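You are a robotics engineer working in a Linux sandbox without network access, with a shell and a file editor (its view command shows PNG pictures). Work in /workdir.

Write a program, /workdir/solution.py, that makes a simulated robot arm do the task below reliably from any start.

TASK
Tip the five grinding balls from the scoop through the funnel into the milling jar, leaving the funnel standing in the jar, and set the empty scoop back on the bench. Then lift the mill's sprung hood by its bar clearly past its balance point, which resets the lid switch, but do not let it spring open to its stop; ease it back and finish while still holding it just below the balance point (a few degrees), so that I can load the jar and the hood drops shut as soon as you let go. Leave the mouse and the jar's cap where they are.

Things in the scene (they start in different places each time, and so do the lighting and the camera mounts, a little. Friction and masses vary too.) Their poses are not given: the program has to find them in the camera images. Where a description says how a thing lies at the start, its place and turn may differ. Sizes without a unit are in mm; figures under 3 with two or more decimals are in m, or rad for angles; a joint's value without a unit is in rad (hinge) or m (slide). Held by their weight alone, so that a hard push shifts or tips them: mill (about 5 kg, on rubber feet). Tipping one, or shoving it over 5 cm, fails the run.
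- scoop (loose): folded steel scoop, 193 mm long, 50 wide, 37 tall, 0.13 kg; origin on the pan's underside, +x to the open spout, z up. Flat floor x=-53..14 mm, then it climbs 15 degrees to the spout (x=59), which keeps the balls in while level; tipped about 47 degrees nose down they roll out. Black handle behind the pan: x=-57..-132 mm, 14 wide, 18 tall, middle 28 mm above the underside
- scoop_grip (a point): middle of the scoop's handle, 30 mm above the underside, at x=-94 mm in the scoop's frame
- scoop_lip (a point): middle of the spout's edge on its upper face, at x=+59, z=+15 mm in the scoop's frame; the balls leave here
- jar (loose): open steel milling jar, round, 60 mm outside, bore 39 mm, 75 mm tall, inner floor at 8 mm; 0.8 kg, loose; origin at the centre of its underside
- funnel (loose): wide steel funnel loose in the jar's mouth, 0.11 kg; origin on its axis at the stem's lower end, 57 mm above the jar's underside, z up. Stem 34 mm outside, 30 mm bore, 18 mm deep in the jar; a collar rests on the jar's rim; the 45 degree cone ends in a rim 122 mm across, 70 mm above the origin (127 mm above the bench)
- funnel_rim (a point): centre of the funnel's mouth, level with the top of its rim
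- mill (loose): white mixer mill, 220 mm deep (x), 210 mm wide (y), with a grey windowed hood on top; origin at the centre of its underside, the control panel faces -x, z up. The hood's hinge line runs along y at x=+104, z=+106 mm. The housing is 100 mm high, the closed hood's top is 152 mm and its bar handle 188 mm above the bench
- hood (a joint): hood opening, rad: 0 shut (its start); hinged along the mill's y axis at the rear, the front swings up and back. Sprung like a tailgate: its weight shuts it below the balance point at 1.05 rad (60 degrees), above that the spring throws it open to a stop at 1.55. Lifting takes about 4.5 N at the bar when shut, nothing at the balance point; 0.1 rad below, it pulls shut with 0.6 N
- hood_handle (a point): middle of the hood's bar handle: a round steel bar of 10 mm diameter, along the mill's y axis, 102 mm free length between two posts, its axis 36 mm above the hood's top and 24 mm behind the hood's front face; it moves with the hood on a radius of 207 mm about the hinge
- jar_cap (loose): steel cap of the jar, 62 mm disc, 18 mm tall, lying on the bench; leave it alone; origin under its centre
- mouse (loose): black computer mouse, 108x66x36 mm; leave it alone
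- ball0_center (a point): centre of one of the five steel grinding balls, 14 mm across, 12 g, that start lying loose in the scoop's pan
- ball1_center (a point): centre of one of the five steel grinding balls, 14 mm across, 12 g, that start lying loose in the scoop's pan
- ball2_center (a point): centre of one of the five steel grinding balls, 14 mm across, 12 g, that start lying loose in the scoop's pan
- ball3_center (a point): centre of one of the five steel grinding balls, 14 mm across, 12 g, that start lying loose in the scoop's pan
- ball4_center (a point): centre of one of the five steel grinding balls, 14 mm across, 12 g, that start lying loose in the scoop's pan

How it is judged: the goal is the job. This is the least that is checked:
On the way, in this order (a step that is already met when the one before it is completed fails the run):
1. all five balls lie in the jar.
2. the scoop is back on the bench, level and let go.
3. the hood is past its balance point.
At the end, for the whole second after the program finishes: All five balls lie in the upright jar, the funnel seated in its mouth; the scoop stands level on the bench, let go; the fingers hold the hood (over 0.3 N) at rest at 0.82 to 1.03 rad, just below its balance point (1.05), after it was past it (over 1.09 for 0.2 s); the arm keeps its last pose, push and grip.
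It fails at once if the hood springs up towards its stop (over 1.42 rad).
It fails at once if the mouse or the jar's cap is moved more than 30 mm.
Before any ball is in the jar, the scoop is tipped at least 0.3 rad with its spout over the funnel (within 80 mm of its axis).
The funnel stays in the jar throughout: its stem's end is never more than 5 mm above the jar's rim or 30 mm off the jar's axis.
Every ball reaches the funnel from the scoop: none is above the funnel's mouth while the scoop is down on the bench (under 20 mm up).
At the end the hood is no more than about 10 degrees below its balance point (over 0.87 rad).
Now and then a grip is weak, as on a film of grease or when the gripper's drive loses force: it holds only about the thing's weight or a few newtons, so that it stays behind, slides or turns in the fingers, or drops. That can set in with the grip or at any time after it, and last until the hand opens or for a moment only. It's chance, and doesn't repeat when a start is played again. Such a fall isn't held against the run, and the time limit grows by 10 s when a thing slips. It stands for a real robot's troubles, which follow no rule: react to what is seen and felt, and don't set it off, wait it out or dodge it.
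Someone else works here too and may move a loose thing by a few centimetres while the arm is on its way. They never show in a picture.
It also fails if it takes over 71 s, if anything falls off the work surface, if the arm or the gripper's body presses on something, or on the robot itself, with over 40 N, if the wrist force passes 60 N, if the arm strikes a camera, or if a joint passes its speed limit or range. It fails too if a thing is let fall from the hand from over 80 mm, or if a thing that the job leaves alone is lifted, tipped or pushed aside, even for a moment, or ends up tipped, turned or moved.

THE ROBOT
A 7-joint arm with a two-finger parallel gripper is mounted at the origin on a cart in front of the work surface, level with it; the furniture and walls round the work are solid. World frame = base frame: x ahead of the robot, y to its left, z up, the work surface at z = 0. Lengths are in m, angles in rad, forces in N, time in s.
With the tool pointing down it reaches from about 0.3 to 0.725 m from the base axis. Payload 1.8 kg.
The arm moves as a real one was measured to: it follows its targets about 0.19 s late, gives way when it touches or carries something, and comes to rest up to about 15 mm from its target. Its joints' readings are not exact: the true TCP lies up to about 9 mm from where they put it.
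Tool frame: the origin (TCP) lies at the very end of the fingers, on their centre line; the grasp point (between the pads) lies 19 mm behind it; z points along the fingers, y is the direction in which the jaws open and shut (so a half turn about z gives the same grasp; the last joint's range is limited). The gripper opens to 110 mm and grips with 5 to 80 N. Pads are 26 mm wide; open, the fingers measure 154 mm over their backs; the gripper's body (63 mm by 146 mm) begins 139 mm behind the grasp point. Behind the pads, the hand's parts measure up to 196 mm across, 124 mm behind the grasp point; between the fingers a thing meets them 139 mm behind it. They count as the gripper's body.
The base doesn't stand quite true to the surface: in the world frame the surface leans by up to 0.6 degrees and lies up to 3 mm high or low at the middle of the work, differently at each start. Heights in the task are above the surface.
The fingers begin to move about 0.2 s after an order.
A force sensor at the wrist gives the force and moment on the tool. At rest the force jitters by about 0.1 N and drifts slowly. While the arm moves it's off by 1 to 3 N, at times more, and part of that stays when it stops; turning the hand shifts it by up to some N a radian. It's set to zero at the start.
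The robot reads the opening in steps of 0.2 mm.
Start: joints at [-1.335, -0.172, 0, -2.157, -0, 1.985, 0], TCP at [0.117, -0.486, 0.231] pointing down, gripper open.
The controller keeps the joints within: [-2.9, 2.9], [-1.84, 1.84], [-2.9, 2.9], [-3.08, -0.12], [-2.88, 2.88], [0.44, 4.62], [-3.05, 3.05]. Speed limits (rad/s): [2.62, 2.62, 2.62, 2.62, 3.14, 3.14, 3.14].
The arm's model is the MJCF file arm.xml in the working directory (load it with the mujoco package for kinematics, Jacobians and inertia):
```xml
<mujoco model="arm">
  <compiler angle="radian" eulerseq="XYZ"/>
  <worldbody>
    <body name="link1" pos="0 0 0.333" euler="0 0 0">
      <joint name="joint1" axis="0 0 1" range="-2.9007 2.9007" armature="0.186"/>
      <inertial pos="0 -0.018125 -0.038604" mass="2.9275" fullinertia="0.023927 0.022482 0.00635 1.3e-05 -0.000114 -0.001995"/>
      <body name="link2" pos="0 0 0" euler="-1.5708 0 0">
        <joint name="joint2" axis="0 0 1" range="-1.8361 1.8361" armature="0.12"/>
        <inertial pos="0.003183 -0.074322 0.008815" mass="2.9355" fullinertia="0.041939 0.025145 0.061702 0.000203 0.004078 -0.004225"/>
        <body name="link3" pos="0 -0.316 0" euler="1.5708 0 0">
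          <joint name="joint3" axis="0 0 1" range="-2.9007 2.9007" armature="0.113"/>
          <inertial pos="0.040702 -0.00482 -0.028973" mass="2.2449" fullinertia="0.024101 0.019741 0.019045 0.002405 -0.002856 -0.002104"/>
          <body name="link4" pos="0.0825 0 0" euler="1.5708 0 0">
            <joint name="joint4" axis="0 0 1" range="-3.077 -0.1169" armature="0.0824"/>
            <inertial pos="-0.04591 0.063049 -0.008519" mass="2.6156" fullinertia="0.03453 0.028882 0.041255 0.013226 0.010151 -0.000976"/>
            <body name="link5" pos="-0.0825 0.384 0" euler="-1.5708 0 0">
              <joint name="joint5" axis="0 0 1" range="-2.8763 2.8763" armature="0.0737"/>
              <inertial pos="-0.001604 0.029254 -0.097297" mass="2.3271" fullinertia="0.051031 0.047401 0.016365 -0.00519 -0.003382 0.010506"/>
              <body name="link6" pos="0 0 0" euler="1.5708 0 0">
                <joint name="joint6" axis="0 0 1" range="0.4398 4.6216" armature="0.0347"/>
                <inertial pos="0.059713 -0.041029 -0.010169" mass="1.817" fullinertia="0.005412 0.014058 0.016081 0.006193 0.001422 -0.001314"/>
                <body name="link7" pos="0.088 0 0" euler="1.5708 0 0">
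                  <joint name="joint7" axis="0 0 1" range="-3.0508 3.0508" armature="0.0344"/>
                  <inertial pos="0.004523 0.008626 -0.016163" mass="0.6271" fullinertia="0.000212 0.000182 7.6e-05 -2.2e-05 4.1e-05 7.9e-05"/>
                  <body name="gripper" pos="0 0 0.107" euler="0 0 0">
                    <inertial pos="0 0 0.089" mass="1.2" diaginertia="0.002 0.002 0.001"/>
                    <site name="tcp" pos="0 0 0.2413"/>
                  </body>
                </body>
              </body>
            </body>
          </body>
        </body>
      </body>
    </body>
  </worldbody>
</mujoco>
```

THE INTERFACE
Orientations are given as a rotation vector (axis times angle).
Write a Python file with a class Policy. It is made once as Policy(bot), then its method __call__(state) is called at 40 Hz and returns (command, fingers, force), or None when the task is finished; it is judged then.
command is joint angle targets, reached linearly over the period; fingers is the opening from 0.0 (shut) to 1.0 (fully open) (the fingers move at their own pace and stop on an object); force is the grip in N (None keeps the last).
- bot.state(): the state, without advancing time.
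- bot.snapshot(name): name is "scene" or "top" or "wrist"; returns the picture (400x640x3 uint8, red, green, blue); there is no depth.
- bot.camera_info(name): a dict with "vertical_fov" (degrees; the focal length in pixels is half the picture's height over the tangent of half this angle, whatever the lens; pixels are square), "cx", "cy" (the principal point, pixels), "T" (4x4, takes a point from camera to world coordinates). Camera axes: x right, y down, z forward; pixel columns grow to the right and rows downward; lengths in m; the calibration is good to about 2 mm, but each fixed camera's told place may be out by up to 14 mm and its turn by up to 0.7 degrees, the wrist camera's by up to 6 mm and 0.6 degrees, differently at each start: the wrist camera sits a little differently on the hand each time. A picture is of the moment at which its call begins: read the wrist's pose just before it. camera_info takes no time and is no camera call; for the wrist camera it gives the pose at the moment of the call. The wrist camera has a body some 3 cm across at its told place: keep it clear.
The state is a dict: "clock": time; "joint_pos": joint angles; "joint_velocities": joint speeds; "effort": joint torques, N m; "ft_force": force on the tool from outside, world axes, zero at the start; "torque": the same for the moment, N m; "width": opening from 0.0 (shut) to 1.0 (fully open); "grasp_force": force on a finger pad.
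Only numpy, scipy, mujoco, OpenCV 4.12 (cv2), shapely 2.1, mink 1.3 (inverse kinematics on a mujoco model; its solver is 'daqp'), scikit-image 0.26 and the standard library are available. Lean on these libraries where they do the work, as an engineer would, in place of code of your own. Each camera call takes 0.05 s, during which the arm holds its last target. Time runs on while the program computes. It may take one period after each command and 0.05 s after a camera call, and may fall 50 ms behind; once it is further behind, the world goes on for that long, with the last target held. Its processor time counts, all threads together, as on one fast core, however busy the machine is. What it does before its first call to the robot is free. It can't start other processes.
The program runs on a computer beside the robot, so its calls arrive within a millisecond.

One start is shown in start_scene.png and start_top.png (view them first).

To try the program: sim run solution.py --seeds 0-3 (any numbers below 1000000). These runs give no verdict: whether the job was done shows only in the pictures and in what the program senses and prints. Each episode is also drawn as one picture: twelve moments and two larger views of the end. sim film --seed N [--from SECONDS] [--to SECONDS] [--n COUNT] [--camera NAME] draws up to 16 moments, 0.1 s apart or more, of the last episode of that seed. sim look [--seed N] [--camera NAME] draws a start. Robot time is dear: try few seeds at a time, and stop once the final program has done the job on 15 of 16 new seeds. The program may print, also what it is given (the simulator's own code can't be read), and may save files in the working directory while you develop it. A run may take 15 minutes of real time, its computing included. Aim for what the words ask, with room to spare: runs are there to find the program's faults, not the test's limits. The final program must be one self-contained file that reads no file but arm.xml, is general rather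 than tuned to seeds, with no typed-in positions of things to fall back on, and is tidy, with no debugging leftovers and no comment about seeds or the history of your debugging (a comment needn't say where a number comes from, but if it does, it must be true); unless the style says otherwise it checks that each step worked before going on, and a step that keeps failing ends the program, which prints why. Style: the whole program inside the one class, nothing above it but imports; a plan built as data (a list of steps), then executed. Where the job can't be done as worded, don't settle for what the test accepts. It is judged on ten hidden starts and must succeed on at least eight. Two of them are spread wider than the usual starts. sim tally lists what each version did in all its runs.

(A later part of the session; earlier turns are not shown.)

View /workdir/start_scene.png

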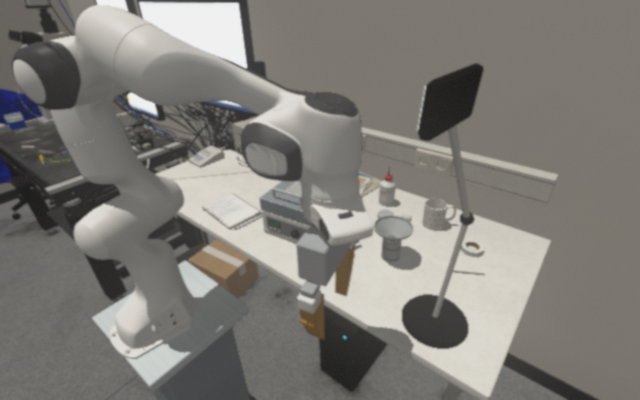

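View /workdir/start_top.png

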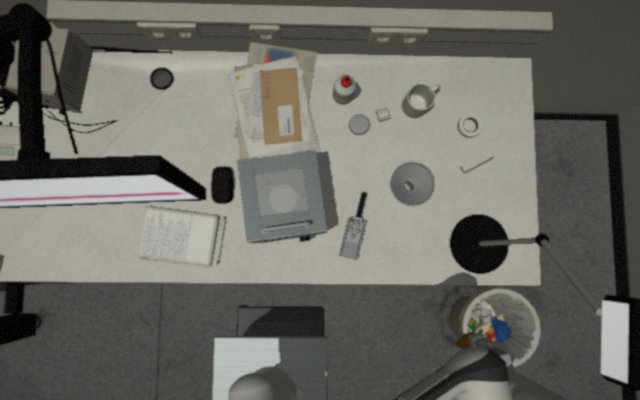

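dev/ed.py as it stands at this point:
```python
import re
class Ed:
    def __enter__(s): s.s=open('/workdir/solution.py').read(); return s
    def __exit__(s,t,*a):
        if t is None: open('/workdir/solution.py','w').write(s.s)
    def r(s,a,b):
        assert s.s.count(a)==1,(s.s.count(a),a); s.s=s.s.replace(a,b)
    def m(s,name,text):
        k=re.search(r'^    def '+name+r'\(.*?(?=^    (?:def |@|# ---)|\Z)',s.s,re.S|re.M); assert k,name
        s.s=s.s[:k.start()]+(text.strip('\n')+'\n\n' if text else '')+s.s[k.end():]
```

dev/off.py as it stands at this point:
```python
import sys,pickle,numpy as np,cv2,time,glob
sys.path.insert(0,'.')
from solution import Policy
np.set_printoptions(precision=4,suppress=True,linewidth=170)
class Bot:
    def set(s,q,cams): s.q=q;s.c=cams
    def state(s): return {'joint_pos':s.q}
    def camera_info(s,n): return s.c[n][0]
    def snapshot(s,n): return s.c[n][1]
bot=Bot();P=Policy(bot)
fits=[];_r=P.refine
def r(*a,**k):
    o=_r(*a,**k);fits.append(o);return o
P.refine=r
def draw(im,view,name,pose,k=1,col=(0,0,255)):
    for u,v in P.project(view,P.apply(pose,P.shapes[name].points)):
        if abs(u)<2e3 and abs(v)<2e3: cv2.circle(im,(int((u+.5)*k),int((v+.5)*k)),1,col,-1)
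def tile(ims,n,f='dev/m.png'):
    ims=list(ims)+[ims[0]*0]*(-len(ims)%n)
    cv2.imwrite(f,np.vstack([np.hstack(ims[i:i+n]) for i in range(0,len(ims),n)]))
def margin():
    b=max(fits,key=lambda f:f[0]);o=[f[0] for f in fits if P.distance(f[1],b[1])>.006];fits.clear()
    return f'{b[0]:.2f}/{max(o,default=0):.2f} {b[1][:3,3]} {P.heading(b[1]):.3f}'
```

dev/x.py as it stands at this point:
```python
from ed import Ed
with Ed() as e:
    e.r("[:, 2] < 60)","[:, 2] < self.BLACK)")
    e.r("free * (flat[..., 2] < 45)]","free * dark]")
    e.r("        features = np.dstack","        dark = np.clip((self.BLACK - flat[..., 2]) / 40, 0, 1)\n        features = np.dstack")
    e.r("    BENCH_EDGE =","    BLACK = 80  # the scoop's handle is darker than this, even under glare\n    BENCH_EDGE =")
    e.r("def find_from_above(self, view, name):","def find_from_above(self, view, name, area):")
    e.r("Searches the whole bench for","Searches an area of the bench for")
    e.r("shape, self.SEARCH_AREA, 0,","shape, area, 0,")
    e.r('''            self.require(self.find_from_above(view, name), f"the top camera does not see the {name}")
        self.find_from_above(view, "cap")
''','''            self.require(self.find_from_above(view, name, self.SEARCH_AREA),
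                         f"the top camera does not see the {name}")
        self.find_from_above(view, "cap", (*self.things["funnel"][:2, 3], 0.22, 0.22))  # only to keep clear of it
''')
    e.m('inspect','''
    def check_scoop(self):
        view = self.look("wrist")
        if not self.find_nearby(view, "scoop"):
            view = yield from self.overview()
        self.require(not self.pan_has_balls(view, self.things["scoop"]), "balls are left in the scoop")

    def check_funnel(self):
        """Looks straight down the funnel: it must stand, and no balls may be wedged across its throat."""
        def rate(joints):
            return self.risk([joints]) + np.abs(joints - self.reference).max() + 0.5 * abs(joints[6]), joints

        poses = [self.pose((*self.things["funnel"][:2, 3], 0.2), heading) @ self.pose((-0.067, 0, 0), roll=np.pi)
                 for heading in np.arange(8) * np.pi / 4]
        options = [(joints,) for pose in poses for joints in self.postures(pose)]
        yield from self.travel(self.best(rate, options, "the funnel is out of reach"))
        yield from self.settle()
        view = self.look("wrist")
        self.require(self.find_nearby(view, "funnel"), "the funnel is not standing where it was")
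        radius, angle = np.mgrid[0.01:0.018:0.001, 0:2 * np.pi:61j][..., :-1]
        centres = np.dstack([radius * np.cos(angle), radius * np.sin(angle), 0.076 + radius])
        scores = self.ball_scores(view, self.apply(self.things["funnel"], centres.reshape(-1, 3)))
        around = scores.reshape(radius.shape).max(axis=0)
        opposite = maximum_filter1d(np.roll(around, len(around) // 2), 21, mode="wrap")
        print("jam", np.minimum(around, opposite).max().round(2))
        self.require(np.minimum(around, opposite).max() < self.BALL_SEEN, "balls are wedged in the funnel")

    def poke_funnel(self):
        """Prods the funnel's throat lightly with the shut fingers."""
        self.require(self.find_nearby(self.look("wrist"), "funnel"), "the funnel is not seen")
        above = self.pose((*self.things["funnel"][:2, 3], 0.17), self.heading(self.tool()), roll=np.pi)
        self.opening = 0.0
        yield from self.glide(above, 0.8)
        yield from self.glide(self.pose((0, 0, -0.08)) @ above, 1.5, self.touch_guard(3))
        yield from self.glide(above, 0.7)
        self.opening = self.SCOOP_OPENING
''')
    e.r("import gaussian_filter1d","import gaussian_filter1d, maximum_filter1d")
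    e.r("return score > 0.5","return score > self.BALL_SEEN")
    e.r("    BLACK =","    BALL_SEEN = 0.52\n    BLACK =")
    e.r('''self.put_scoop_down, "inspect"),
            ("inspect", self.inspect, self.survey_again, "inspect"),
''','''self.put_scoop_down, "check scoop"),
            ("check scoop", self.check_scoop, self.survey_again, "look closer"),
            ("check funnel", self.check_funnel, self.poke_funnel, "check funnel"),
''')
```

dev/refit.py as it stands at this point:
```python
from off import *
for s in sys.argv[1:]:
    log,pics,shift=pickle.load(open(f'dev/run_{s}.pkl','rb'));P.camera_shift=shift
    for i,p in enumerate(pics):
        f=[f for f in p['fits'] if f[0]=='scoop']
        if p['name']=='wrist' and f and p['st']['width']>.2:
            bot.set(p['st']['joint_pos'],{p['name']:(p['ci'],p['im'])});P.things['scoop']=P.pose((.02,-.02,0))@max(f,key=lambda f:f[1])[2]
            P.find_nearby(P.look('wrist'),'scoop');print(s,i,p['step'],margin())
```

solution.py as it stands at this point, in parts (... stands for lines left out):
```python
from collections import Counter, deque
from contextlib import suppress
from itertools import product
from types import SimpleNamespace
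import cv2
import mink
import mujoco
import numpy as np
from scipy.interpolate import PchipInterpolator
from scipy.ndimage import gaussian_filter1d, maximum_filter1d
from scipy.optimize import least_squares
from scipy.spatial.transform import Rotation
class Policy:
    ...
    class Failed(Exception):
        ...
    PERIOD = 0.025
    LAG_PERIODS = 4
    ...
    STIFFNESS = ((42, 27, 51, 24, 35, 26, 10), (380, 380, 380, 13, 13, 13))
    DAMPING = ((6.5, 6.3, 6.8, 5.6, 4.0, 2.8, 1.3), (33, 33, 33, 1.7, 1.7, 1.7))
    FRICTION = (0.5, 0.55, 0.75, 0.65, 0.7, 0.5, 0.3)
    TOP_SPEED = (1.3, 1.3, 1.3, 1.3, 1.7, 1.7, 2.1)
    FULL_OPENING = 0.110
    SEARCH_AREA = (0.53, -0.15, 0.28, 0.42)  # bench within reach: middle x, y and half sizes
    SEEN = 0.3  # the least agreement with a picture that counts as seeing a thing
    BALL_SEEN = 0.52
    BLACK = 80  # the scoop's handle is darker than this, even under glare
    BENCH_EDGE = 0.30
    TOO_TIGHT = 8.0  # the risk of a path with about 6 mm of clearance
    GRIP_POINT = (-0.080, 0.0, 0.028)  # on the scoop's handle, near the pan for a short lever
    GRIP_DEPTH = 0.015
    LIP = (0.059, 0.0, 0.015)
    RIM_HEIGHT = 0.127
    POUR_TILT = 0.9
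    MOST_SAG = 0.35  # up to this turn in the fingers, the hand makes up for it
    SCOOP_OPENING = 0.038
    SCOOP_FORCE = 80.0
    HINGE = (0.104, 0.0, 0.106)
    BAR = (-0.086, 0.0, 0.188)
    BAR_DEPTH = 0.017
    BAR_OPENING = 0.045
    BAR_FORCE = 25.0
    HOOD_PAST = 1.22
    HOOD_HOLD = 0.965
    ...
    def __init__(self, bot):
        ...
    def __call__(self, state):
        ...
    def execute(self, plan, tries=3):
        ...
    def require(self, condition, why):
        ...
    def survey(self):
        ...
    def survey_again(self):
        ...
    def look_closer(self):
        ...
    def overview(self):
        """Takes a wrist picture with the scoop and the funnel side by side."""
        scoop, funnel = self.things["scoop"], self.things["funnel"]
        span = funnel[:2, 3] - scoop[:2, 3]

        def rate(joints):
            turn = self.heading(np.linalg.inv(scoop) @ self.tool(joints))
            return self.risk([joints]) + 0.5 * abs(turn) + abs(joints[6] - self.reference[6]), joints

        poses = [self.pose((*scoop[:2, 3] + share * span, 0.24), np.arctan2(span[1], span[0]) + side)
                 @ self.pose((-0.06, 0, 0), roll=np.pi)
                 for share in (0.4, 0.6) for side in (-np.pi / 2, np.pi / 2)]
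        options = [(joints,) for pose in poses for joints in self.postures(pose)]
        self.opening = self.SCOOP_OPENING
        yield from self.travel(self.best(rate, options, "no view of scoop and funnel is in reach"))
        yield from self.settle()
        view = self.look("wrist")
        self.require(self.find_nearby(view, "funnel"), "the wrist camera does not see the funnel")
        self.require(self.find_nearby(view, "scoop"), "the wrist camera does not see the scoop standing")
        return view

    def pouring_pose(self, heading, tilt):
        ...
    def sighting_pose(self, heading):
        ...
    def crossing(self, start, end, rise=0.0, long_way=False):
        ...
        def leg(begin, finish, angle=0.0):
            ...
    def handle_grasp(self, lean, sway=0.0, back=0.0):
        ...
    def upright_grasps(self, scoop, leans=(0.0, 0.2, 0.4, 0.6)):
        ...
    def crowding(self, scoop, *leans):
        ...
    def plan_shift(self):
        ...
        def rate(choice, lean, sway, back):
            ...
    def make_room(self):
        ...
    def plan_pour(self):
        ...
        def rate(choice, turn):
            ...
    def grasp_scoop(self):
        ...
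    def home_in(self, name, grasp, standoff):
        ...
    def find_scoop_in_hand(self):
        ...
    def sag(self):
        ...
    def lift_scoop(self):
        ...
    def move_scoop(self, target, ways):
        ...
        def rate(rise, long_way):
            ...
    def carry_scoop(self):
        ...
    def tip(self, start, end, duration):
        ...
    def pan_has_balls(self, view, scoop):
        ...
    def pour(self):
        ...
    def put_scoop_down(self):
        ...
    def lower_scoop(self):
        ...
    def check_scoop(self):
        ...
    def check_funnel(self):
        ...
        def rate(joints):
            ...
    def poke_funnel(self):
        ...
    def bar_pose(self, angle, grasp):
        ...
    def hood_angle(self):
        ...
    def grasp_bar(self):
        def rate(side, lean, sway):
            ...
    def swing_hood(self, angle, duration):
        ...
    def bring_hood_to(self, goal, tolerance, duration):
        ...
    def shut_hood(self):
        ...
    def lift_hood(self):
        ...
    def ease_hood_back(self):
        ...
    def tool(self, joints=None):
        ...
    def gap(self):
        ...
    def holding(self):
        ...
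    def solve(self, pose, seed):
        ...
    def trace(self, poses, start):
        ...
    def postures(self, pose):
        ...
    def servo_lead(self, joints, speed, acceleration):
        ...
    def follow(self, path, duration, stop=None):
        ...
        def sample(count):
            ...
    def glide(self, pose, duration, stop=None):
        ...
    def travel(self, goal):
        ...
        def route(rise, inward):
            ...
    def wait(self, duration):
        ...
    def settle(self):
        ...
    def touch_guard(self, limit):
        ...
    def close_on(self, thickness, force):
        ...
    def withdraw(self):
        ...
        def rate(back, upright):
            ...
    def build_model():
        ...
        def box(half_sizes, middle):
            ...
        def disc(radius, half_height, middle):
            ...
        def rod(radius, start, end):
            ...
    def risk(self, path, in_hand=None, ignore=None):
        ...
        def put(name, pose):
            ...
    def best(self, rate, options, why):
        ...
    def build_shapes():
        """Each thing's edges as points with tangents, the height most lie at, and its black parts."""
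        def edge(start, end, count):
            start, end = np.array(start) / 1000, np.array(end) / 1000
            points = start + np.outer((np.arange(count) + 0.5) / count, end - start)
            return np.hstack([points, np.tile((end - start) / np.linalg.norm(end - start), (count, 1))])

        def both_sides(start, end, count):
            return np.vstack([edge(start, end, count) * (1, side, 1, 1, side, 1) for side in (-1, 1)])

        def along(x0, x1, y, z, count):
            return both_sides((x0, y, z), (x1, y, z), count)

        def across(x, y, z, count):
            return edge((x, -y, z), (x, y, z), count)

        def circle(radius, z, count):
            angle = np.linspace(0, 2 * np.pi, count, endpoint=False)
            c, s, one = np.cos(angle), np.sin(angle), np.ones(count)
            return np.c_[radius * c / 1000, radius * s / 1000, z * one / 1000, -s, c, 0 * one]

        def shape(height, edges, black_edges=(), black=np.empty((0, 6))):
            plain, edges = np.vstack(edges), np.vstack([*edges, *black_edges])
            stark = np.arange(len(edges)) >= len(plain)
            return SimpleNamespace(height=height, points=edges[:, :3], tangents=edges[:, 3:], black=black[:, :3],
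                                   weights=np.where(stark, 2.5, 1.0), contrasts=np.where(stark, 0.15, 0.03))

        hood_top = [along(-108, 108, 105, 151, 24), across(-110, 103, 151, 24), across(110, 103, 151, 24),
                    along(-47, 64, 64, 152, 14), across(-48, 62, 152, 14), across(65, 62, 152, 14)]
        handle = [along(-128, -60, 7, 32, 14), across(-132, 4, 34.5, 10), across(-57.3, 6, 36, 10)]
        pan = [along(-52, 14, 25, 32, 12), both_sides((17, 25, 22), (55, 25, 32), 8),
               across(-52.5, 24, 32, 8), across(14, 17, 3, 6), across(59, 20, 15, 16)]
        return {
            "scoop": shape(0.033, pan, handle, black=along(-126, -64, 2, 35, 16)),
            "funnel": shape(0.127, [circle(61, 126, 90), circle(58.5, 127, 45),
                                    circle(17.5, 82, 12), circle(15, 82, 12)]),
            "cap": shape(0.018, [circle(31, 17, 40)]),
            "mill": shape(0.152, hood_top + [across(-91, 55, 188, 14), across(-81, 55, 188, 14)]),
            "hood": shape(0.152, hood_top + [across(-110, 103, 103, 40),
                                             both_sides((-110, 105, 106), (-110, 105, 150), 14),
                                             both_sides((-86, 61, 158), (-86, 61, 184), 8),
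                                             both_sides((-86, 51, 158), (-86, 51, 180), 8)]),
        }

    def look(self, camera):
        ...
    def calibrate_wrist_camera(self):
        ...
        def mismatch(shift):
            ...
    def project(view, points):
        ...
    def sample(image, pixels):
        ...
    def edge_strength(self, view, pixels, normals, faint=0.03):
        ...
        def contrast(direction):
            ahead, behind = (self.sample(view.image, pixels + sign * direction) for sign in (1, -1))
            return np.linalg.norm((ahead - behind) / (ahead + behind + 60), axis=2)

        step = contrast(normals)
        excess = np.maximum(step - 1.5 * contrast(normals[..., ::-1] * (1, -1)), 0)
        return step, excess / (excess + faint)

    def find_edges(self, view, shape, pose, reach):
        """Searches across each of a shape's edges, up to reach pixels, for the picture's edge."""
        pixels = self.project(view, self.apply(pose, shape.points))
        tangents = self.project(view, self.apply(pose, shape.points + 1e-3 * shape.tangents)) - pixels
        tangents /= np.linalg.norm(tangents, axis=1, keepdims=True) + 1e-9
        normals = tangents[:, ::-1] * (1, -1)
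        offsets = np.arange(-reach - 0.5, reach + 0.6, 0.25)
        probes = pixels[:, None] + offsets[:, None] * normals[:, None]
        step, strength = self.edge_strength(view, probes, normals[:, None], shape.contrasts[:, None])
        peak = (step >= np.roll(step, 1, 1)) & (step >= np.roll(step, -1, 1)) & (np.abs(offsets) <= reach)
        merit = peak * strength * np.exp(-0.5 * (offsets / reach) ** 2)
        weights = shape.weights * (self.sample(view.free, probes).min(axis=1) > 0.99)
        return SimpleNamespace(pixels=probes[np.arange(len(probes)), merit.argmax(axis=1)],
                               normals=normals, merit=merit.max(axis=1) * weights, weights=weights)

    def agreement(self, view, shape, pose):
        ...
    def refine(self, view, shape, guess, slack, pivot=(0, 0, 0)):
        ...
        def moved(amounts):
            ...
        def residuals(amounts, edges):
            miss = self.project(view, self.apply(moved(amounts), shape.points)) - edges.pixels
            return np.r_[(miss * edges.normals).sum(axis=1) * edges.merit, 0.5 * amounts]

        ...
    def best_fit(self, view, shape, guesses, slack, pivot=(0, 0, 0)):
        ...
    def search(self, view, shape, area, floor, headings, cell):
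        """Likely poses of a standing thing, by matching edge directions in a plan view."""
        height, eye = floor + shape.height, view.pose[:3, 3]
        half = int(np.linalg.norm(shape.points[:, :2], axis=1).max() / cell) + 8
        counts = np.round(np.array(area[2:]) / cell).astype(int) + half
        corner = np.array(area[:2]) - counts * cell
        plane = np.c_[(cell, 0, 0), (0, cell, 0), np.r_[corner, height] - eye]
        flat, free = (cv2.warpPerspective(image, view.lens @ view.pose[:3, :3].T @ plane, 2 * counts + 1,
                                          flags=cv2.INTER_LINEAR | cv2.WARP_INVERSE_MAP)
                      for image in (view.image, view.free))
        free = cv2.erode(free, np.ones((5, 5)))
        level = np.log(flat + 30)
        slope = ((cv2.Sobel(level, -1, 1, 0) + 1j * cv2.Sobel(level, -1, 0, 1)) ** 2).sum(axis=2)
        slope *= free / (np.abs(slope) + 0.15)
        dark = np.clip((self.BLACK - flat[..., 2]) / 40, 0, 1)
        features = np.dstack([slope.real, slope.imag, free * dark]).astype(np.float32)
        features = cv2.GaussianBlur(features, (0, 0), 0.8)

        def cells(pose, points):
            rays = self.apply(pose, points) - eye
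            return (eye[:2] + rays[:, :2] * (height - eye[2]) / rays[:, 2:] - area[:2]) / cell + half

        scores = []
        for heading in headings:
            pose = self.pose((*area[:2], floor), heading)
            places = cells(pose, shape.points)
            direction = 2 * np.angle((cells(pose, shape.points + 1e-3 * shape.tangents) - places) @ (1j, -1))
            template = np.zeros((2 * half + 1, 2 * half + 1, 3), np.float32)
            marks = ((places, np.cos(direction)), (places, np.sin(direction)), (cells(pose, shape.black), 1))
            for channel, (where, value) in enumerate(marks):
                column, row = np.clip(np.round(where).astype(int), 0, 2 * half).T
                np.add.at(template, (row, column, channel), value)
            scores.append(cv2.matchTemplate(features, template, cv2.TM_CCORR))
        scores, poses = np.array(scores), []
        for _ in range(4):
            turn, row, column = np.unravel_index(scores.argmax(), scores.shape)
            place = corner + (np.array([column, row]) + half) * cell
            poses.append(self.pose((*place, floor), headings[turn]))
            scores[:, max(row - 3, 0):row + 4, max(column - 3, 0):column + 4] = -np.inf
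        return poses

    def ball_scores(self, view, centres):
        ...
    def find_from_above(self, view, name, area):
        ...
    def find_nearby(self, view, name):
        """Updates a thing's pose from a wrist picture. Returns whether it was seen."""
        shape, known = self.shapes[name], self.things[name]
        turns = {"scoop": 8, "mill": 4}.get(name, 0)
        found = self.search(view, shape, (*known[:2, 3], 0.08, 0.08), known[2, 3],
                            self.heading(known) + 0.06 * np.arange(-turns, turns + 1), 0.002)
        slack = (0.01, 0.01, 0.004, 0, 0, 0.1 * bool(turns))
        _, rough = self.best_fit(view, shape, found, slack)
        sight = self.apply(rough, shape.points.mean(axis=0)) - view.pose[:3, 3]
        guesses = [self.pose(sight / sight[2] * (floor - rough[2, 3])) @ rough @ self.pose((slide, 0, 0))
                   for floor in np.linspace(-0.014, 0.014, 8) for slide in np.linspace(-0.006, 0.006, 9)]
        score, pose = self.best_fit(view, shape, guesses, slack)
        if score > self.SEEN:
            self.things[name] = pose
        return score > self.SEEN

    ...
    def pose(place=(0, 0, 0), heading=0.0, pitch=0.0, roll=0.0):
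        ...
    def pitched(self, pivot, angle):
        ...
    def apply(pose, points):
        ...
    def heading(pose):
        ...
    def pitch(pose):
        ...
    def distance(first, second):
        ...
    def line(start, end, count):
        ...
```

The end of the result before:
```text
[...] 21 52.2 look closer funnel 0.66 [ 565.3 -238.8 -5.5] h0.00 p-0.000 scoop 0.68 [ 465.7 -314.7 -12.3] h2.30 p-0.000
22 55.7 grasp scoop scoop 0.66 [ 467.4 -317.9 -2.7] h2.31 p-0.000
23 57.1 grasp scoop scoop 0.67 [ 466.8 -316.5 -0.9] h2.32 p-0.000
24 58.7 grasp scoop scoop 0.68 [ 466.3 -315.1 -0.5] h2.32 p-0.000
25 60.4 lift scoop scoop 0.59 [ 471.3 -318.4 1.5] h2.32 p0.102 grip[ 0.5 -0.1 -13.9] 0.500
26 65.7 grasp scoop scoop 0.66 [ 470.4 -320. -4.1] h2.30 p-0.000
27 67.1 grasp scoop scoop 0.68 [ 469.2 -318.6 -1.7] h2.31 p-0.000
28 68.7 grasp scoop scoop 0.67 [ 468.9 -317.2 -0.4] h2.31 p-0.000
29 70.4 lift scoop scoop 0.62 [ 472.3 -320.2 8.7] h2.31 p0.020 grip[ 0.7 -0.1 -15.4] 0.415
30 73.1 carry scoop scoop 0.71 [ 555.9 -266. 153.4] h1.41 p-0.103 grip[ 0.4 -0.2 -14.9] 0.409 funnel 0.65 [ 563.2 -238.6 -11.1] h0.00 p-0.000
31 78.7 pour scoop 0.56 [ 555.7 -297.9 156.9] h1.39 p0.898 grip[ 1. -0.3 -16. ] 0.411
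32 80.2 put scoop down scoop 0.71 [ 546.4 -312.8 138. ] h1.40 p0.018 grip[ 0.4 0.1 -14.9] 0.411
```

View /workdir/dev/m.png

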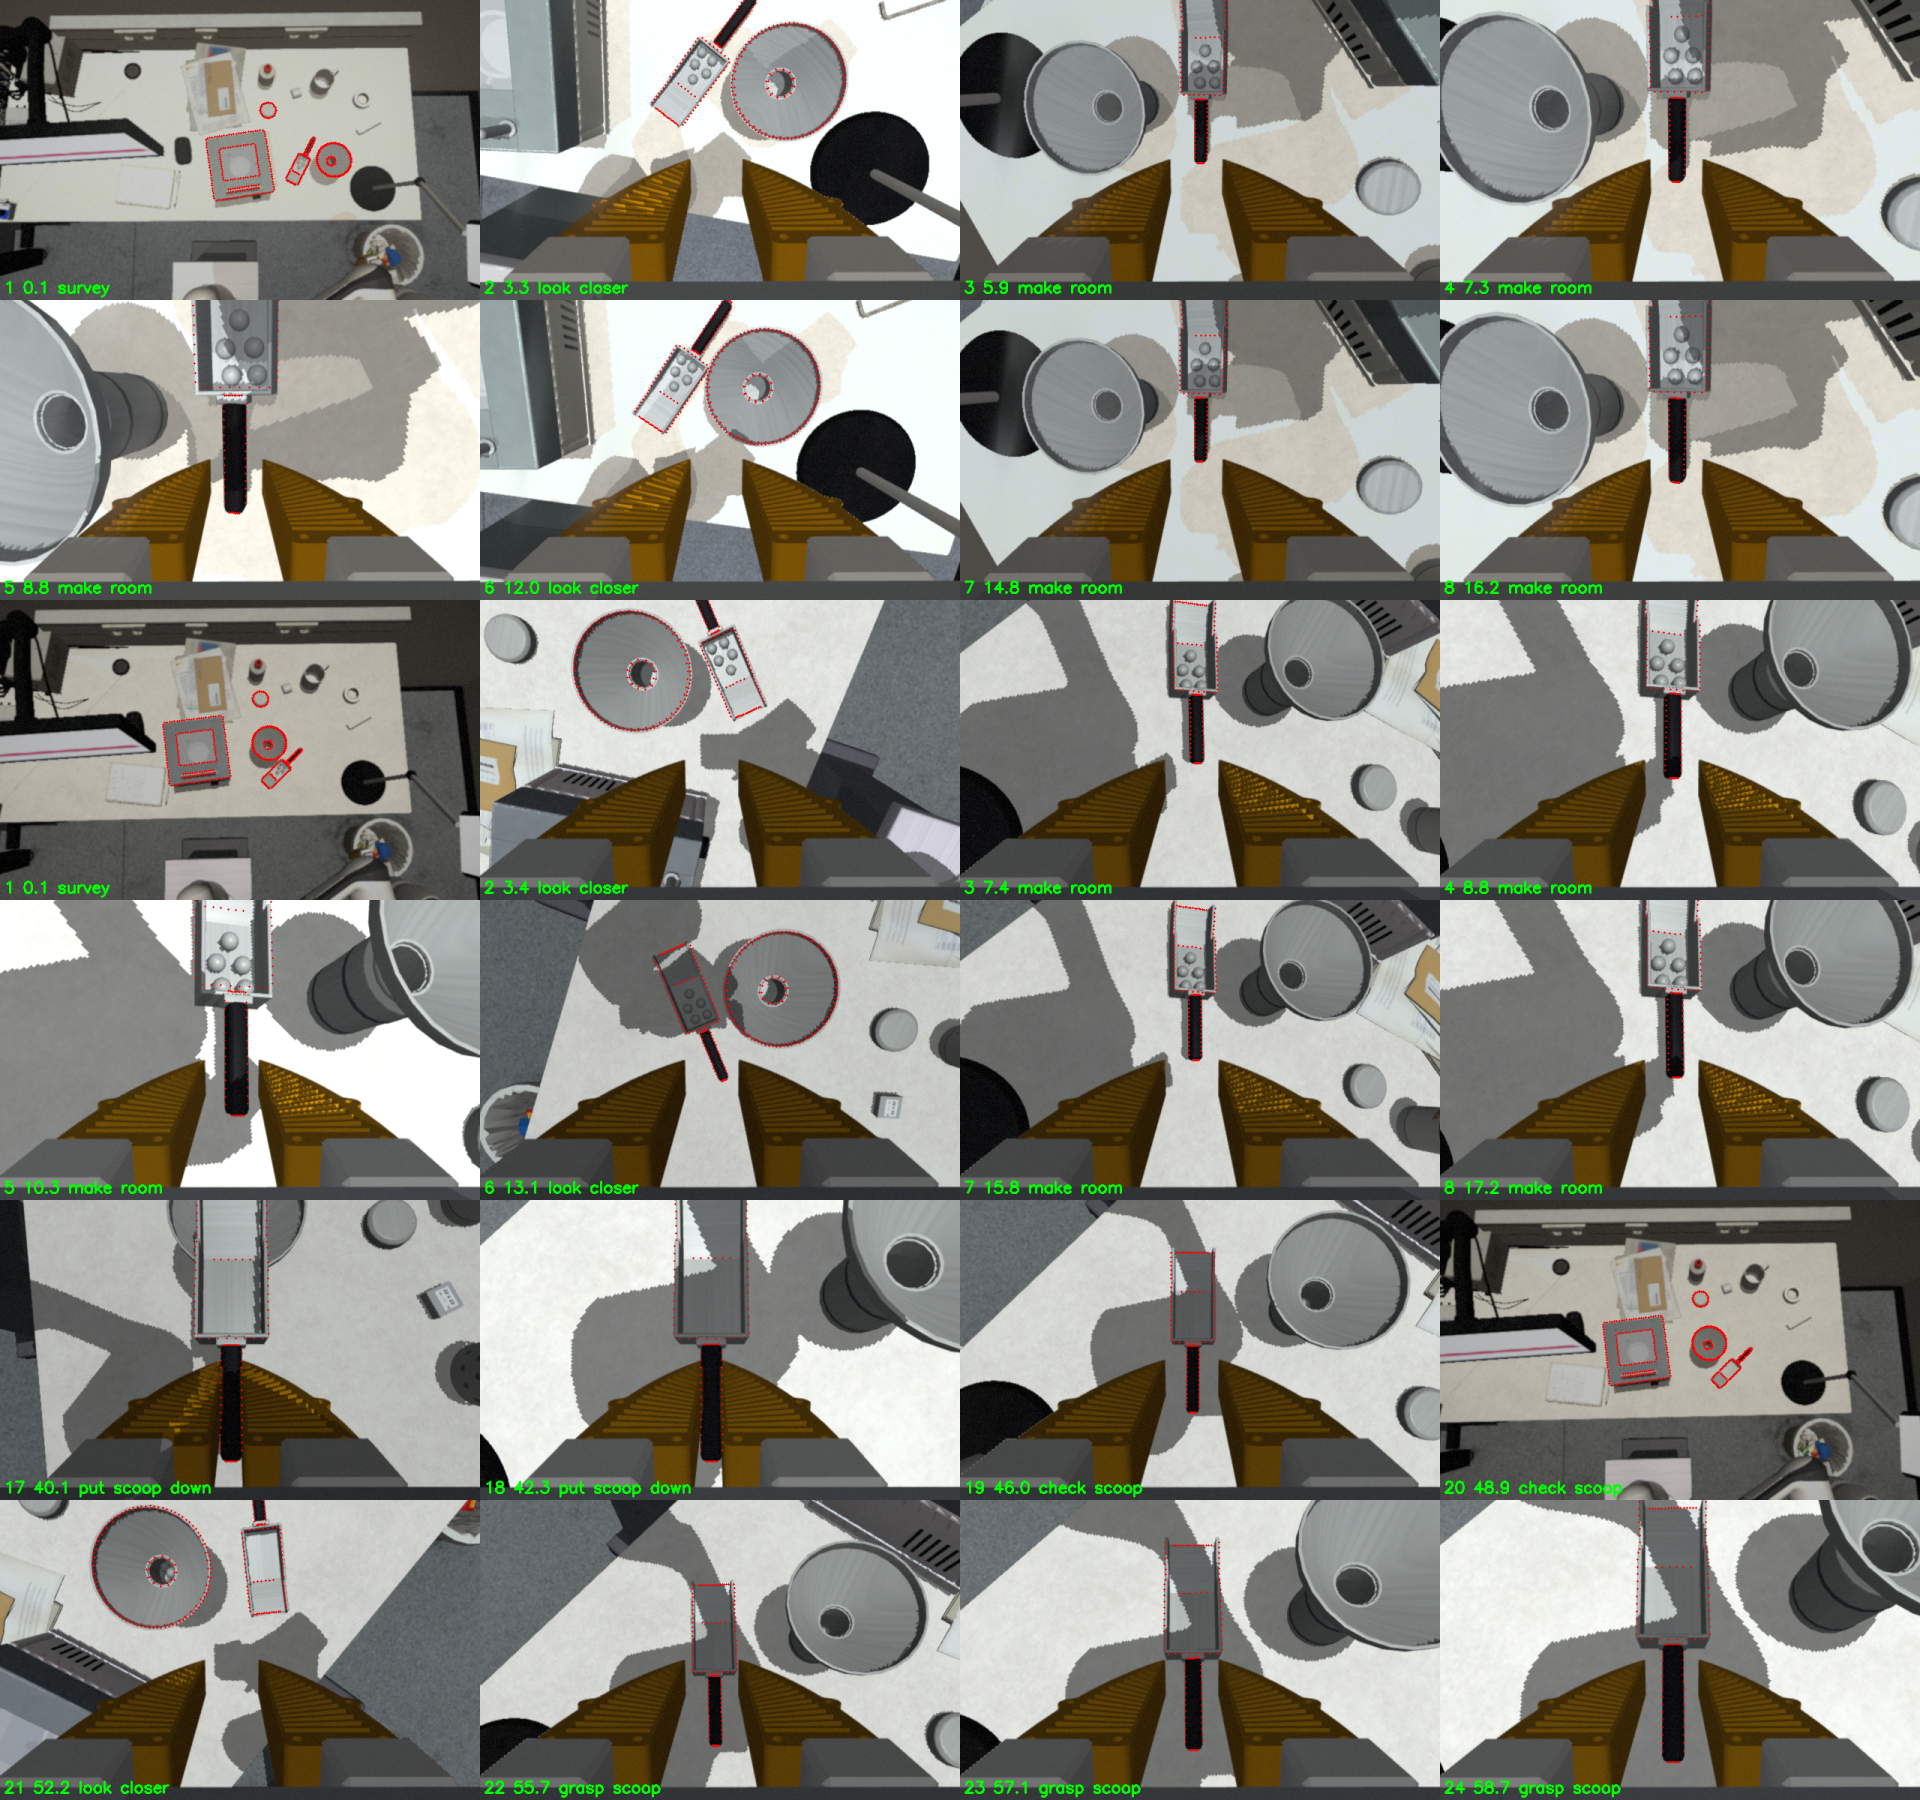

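```bash
cd /workdir; cat > dev/x.py <<'E'
from ed import Ed
with Ed() as e:
    a=e.s.index('        def shape(height');b=e.s.index('        hood_top =')
    e.s=e.s[:a]+'''        def shape(height, edges, black_edges=(), black=np.empty((0, 6))):
            """black_edges pairs each top edge of the handle with the normal of the face below it."""
            parts = [(part, (0, 0, 0)) for part in edges] + list(black_edges)
            rows = np.vstack([np.c_[part, np.tile(face, (len(part), 1))] for part, face in parts])
            stark = np.arange(len(rows)) >= sum(map(len, edges))
            return SimpleNamespace(height=height, points=rows[:, :3], tangents=rows[:, 3:6], faces=rows[:, 6:],
                                   black=black[:, :3], weights=np.where(stark, 2.5, 1.0),
                                   contrasts=np.where(stark, 0.15, 0.03))

'''+e.s[b:]
    e.r("handle = [along(-128, -60, 7, 32, 14), across(-132, 4, 34.5, 10), across(-57.3, 6, 36, 10)]",
        "handle = [(edge((-128, 7 * side, 34), (-60, 7 * side, 34), 14), (0, side, 0)) for side in (-1, 1)]\n        handle += [(across(-132, 4, 34.5, 10), (-1, 0, 0)), (across(-57.3, 6, 36, 10), (0, 0, 0))]")
    e.r('''    def find_edges(''','''    def outline(self, view, shape, pose):
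        """A shape's edge points in the world. Where a black face shows, its lower edge is the outline."""
        eye = (view.pose[:3, 3] - pose[:3, 3]) @ pose[:3, :3]
        showing = ((eye - shape.points) * shape.faces).sum(axis=1) > 0
        return self.apply(pose, shape.points - np.outer(showing, (0, 0, 0.012)))

    def find_edges(''')
    e.r('''        pixels = self.project(view, self.apply(pose, shape.points))
        tangents = self.project(view, self.apply(pose, shape.points + 1e-3 * shape.tangents)) - pixels
''','''        points = self.outline(view, shape, pose)
        pixels = self.project(view, points)
        tangents = self.project(view, points + 1e-3 * shape.tangents @ pose[:3, :3].T) - pixels
''')
    e.r("self.project(view, self.apply(moved(amounts), shape.points))","self.project(view, self.outline(view, shape, moved(amounts)))")
    e.m('best_fit','''
    def best_fit(self, view, shape, guesses, slack, pivot=(0, 0, 0), doubt=lambda pose: 0.0):
        """Refines the likeliest guesses and returns the best (agreement, pose), allowing for doubt."""
        likeliest = sorted(guesses, key=lambda guess: doubt(guess) - self.agreement(view, shape, guess))[:4]
        return max((self.refine(view, shape, guess, slack, pivot) for guess in likeliest),
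                   key=lambda fit: fit[0] - doubt(fit[1]))
''')
    e.r("self.best_fit(view, shape, found, slack)","self.best_fit(view, shape, found + [known], slack)")
    e.r("self.best_fit(view, shape, guesses, slack)","self.best_fit(view, shape, guesses + [rough], slack,\n                                    doubt=lambda pose: 0.03 * (pose[2, 3] / 0.01) ** 2)")
    e.r("for _ in range(4):\n            turn","for _ in range(6):\n            turn")
    e.m('find_from_above','''
    def find_from_above(self, view, name):
        """Searches the bench for a thing in the top picture. Returns whether it was seen."""
        def black_disc(pose):  # the mouse's round ends are the size of the cap
            return name == "cap" and self.sample(view.image, self.project(view, pose[None, :3, 3]))[0, 2] < self.BLACK

        shape = self.shapes[name]
        span = {"scoop": np.pi, "mill": 1.2}.get(name, 0)
        guesses = self.search(view, shape, self.SEARCH_AREA, 0, np.arange(-span, span + 0.01, 0.07), 0.0035)
        score, pose = self.best_fit(view, shape, guesses, (0.01, 0.01, 0, 0, 0, 0.1 * bool(span)), doubt=black_disc)
        if score > self.SEEN:
            self.things[name] = pose
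        return score > self.SEEN
''')
    e.r('''name, self.SEARCH_AREA),
                         f"the top''','name), f"the top')
    e.r('''"cap", (*self.things["funnel"][:2, 3], 0.22, 0.22))''','"cap")')
    e.r('''        span = funnel[:2, 3] - scoop[:2, 3]
''','''        middle = self.apply(scoop, (-0.04, 0, 0))[:2]
        span = funnel[:2, 3] - middle
''')
    e.r("(*scoop[:2, 3] + share * span, 0.24)","(*middle + share * span, 0.26)")
E
python dev/x.py; export OMP_NUM_THREADS=1; cat > dev/refit.py <<'E'
from off import *
from multiprocessing import Pool
def one(s):
    log,pics,shift=pickle.load(open(f'dev/run_{s}.pkl','rb'));P.camera_shift=shift;o=s+': '
    for i,p in enumerate(pics):
        f=[f for f in p['fits'] if f[0]=='scoop']
        if p['name']=='wrist' and f and p['st']['width']>.2:
            bot.set(p['st']['joint_pos'],{p['name']:(p['ci'],p['im'])});T=P.pose((.02,-.02,0))@max(f,key=lambda f:f[1])[2];T[2,3]=0;P.things['scoop']=T
            P.find_nearby(P.look('wrist'),'scoop');o+=f"{p['step'][0]}{P.things['scoop'][2,3]*1e3:.0f} "
    return o
with Pool(4) as p:print('\n'.join(p.map(one,sys.argv[1:])))
E
python dev/refit.py 0 1 12 15 24 5 6 56 36 20 8 29 55 3 11
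cat > dev/balls.py <<'E'
from off import *
def ring(v,c):
    a=np.linspace(0,2*np.pi,20,endpoint=False);o=np.c_[np.cos(a),np.sin(a)]
    r=.007*v.lens[0,0]/((c-v.pose[:3,3])@v.pose[:3,2])
    return np.sort(P.edge_strength(v,P.project(v,c)[:,None]+r[:,None,None]*o,o)[1],1)
x,y=np.mgrid[-.043:.05:.001,-.015:.0151:.001].reshape(2,-1);C=np.c_[x,y,.01+.268*np.maximum(x-.014,0)]
res={}
for s in sys.argv[1:]:
    log,pics,shift=pickle.load(open(f'dev/run_{s}.pkl','rb'));P.camera_shift=shift;full=True
    for p in pics:
        f=[f for f in p['fits'] if f[0]=='scoop']
        if p.get('step')=='pour':full=False
        if p['name']=='wrist' and f and p['step'] not in('make room',):
            bot.set(p['st']['joint_pos'],{p['name']:(p['ci'],p['im'])});v=P.look('wrist');R=ring(v,P.apply(max(f,key=lambda f:f[1])[2],C))
            res.setdefault((full,p['st']['width']<.2),[]).append([R[:,:k].mean(1).max() for k in(20,14,10,6)])
for k,v in res.items():print('full,held',k,len(v));print(np.percentile(v,[0,5,50,95,100],axis=0).T.round(2))
E
python dev/balls.py 1 15 24 5 6 56 20 8 29 55 3 11
```

```text
0: l2 g-0 g-1 g0 i5 
1: l4 g1 g2 g1 i7 
12: l4 m1 m2 m2 g-3 g1 g2 g2 l4 g-3 g1 g0 g2 
15: l-2 g-7 g-6 g-6 i-2 
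24: l1 m-16 m-10 m-5 m-9 g-8 g-6 g-2 i-10 
5: l-4 g-3 g-5 g-4 i-7 
6: l0 g-2 g2 g4 i-4 
56: l-6 m2 m-5 m-1 m-4 g-1 g-1 g2 c-1 
36: l9 m-3 m1 m1 l-3 m-4 m-1 m1 l-3 m-3 m-1 m1 
20: l7 m3 m1 m4 m-2 g2 g3 g2 c3 
8: l1 g-6 g-3 g-3 c-9 
29: l-10 m-9 m-5 m-6 m-2 l-17 m-11 m-4 m-1 m-4 g-4 g-1 g1 l-15 g-4 g-2 g1 
55: l4 m-6 m-5 m-3 l2 m-6 m-6 m-3 m-3 g-1 g0 g1 c-5 l5 g-3 g-1 g-1 g-5 g-2 g-0 
3: l-3 g-1 g-4 g-1 c-3 
11: l7 g1 g-2 g-1 c-5 
full,held (True, False) 50
[[0.51 0.56 0.72 0.85 0.87]
 [0.42 0.48 0.67 0.83 0.86]
 [0.29 0.41 0.63 0.81 0.85]
 [0.17 0.31 0.57 0.79 0.83]]
full,held (True, True) 24
[[0.61 0.63 0.72 0.82 0.89]
 [0.53 0.53 0.66 0.8  0.88]
 [0.45 0.46 0.62 0.79 0.87]
 [0.3  0.3  0.53 0.78 0.86]]
full,held (False, True) 45
[[0.28 0.29 0.33 0.4  0.42]
 [0.07 0.09 0.14 0.2  0.23]
 [0.02 0.02 0.04 0.08 0.09]
 [0.   0.   0.   0.02 0.04]]
full,held (False, False) 22
[[0.3  0.3  0.34 0.53 0.53]
 [0.1  0.12 0.14 0.39 0.4 ]
 [0.02 0.03 0.05 0.23 0.25]
 [0.   0.   0.01 0.02 0.04]]
```

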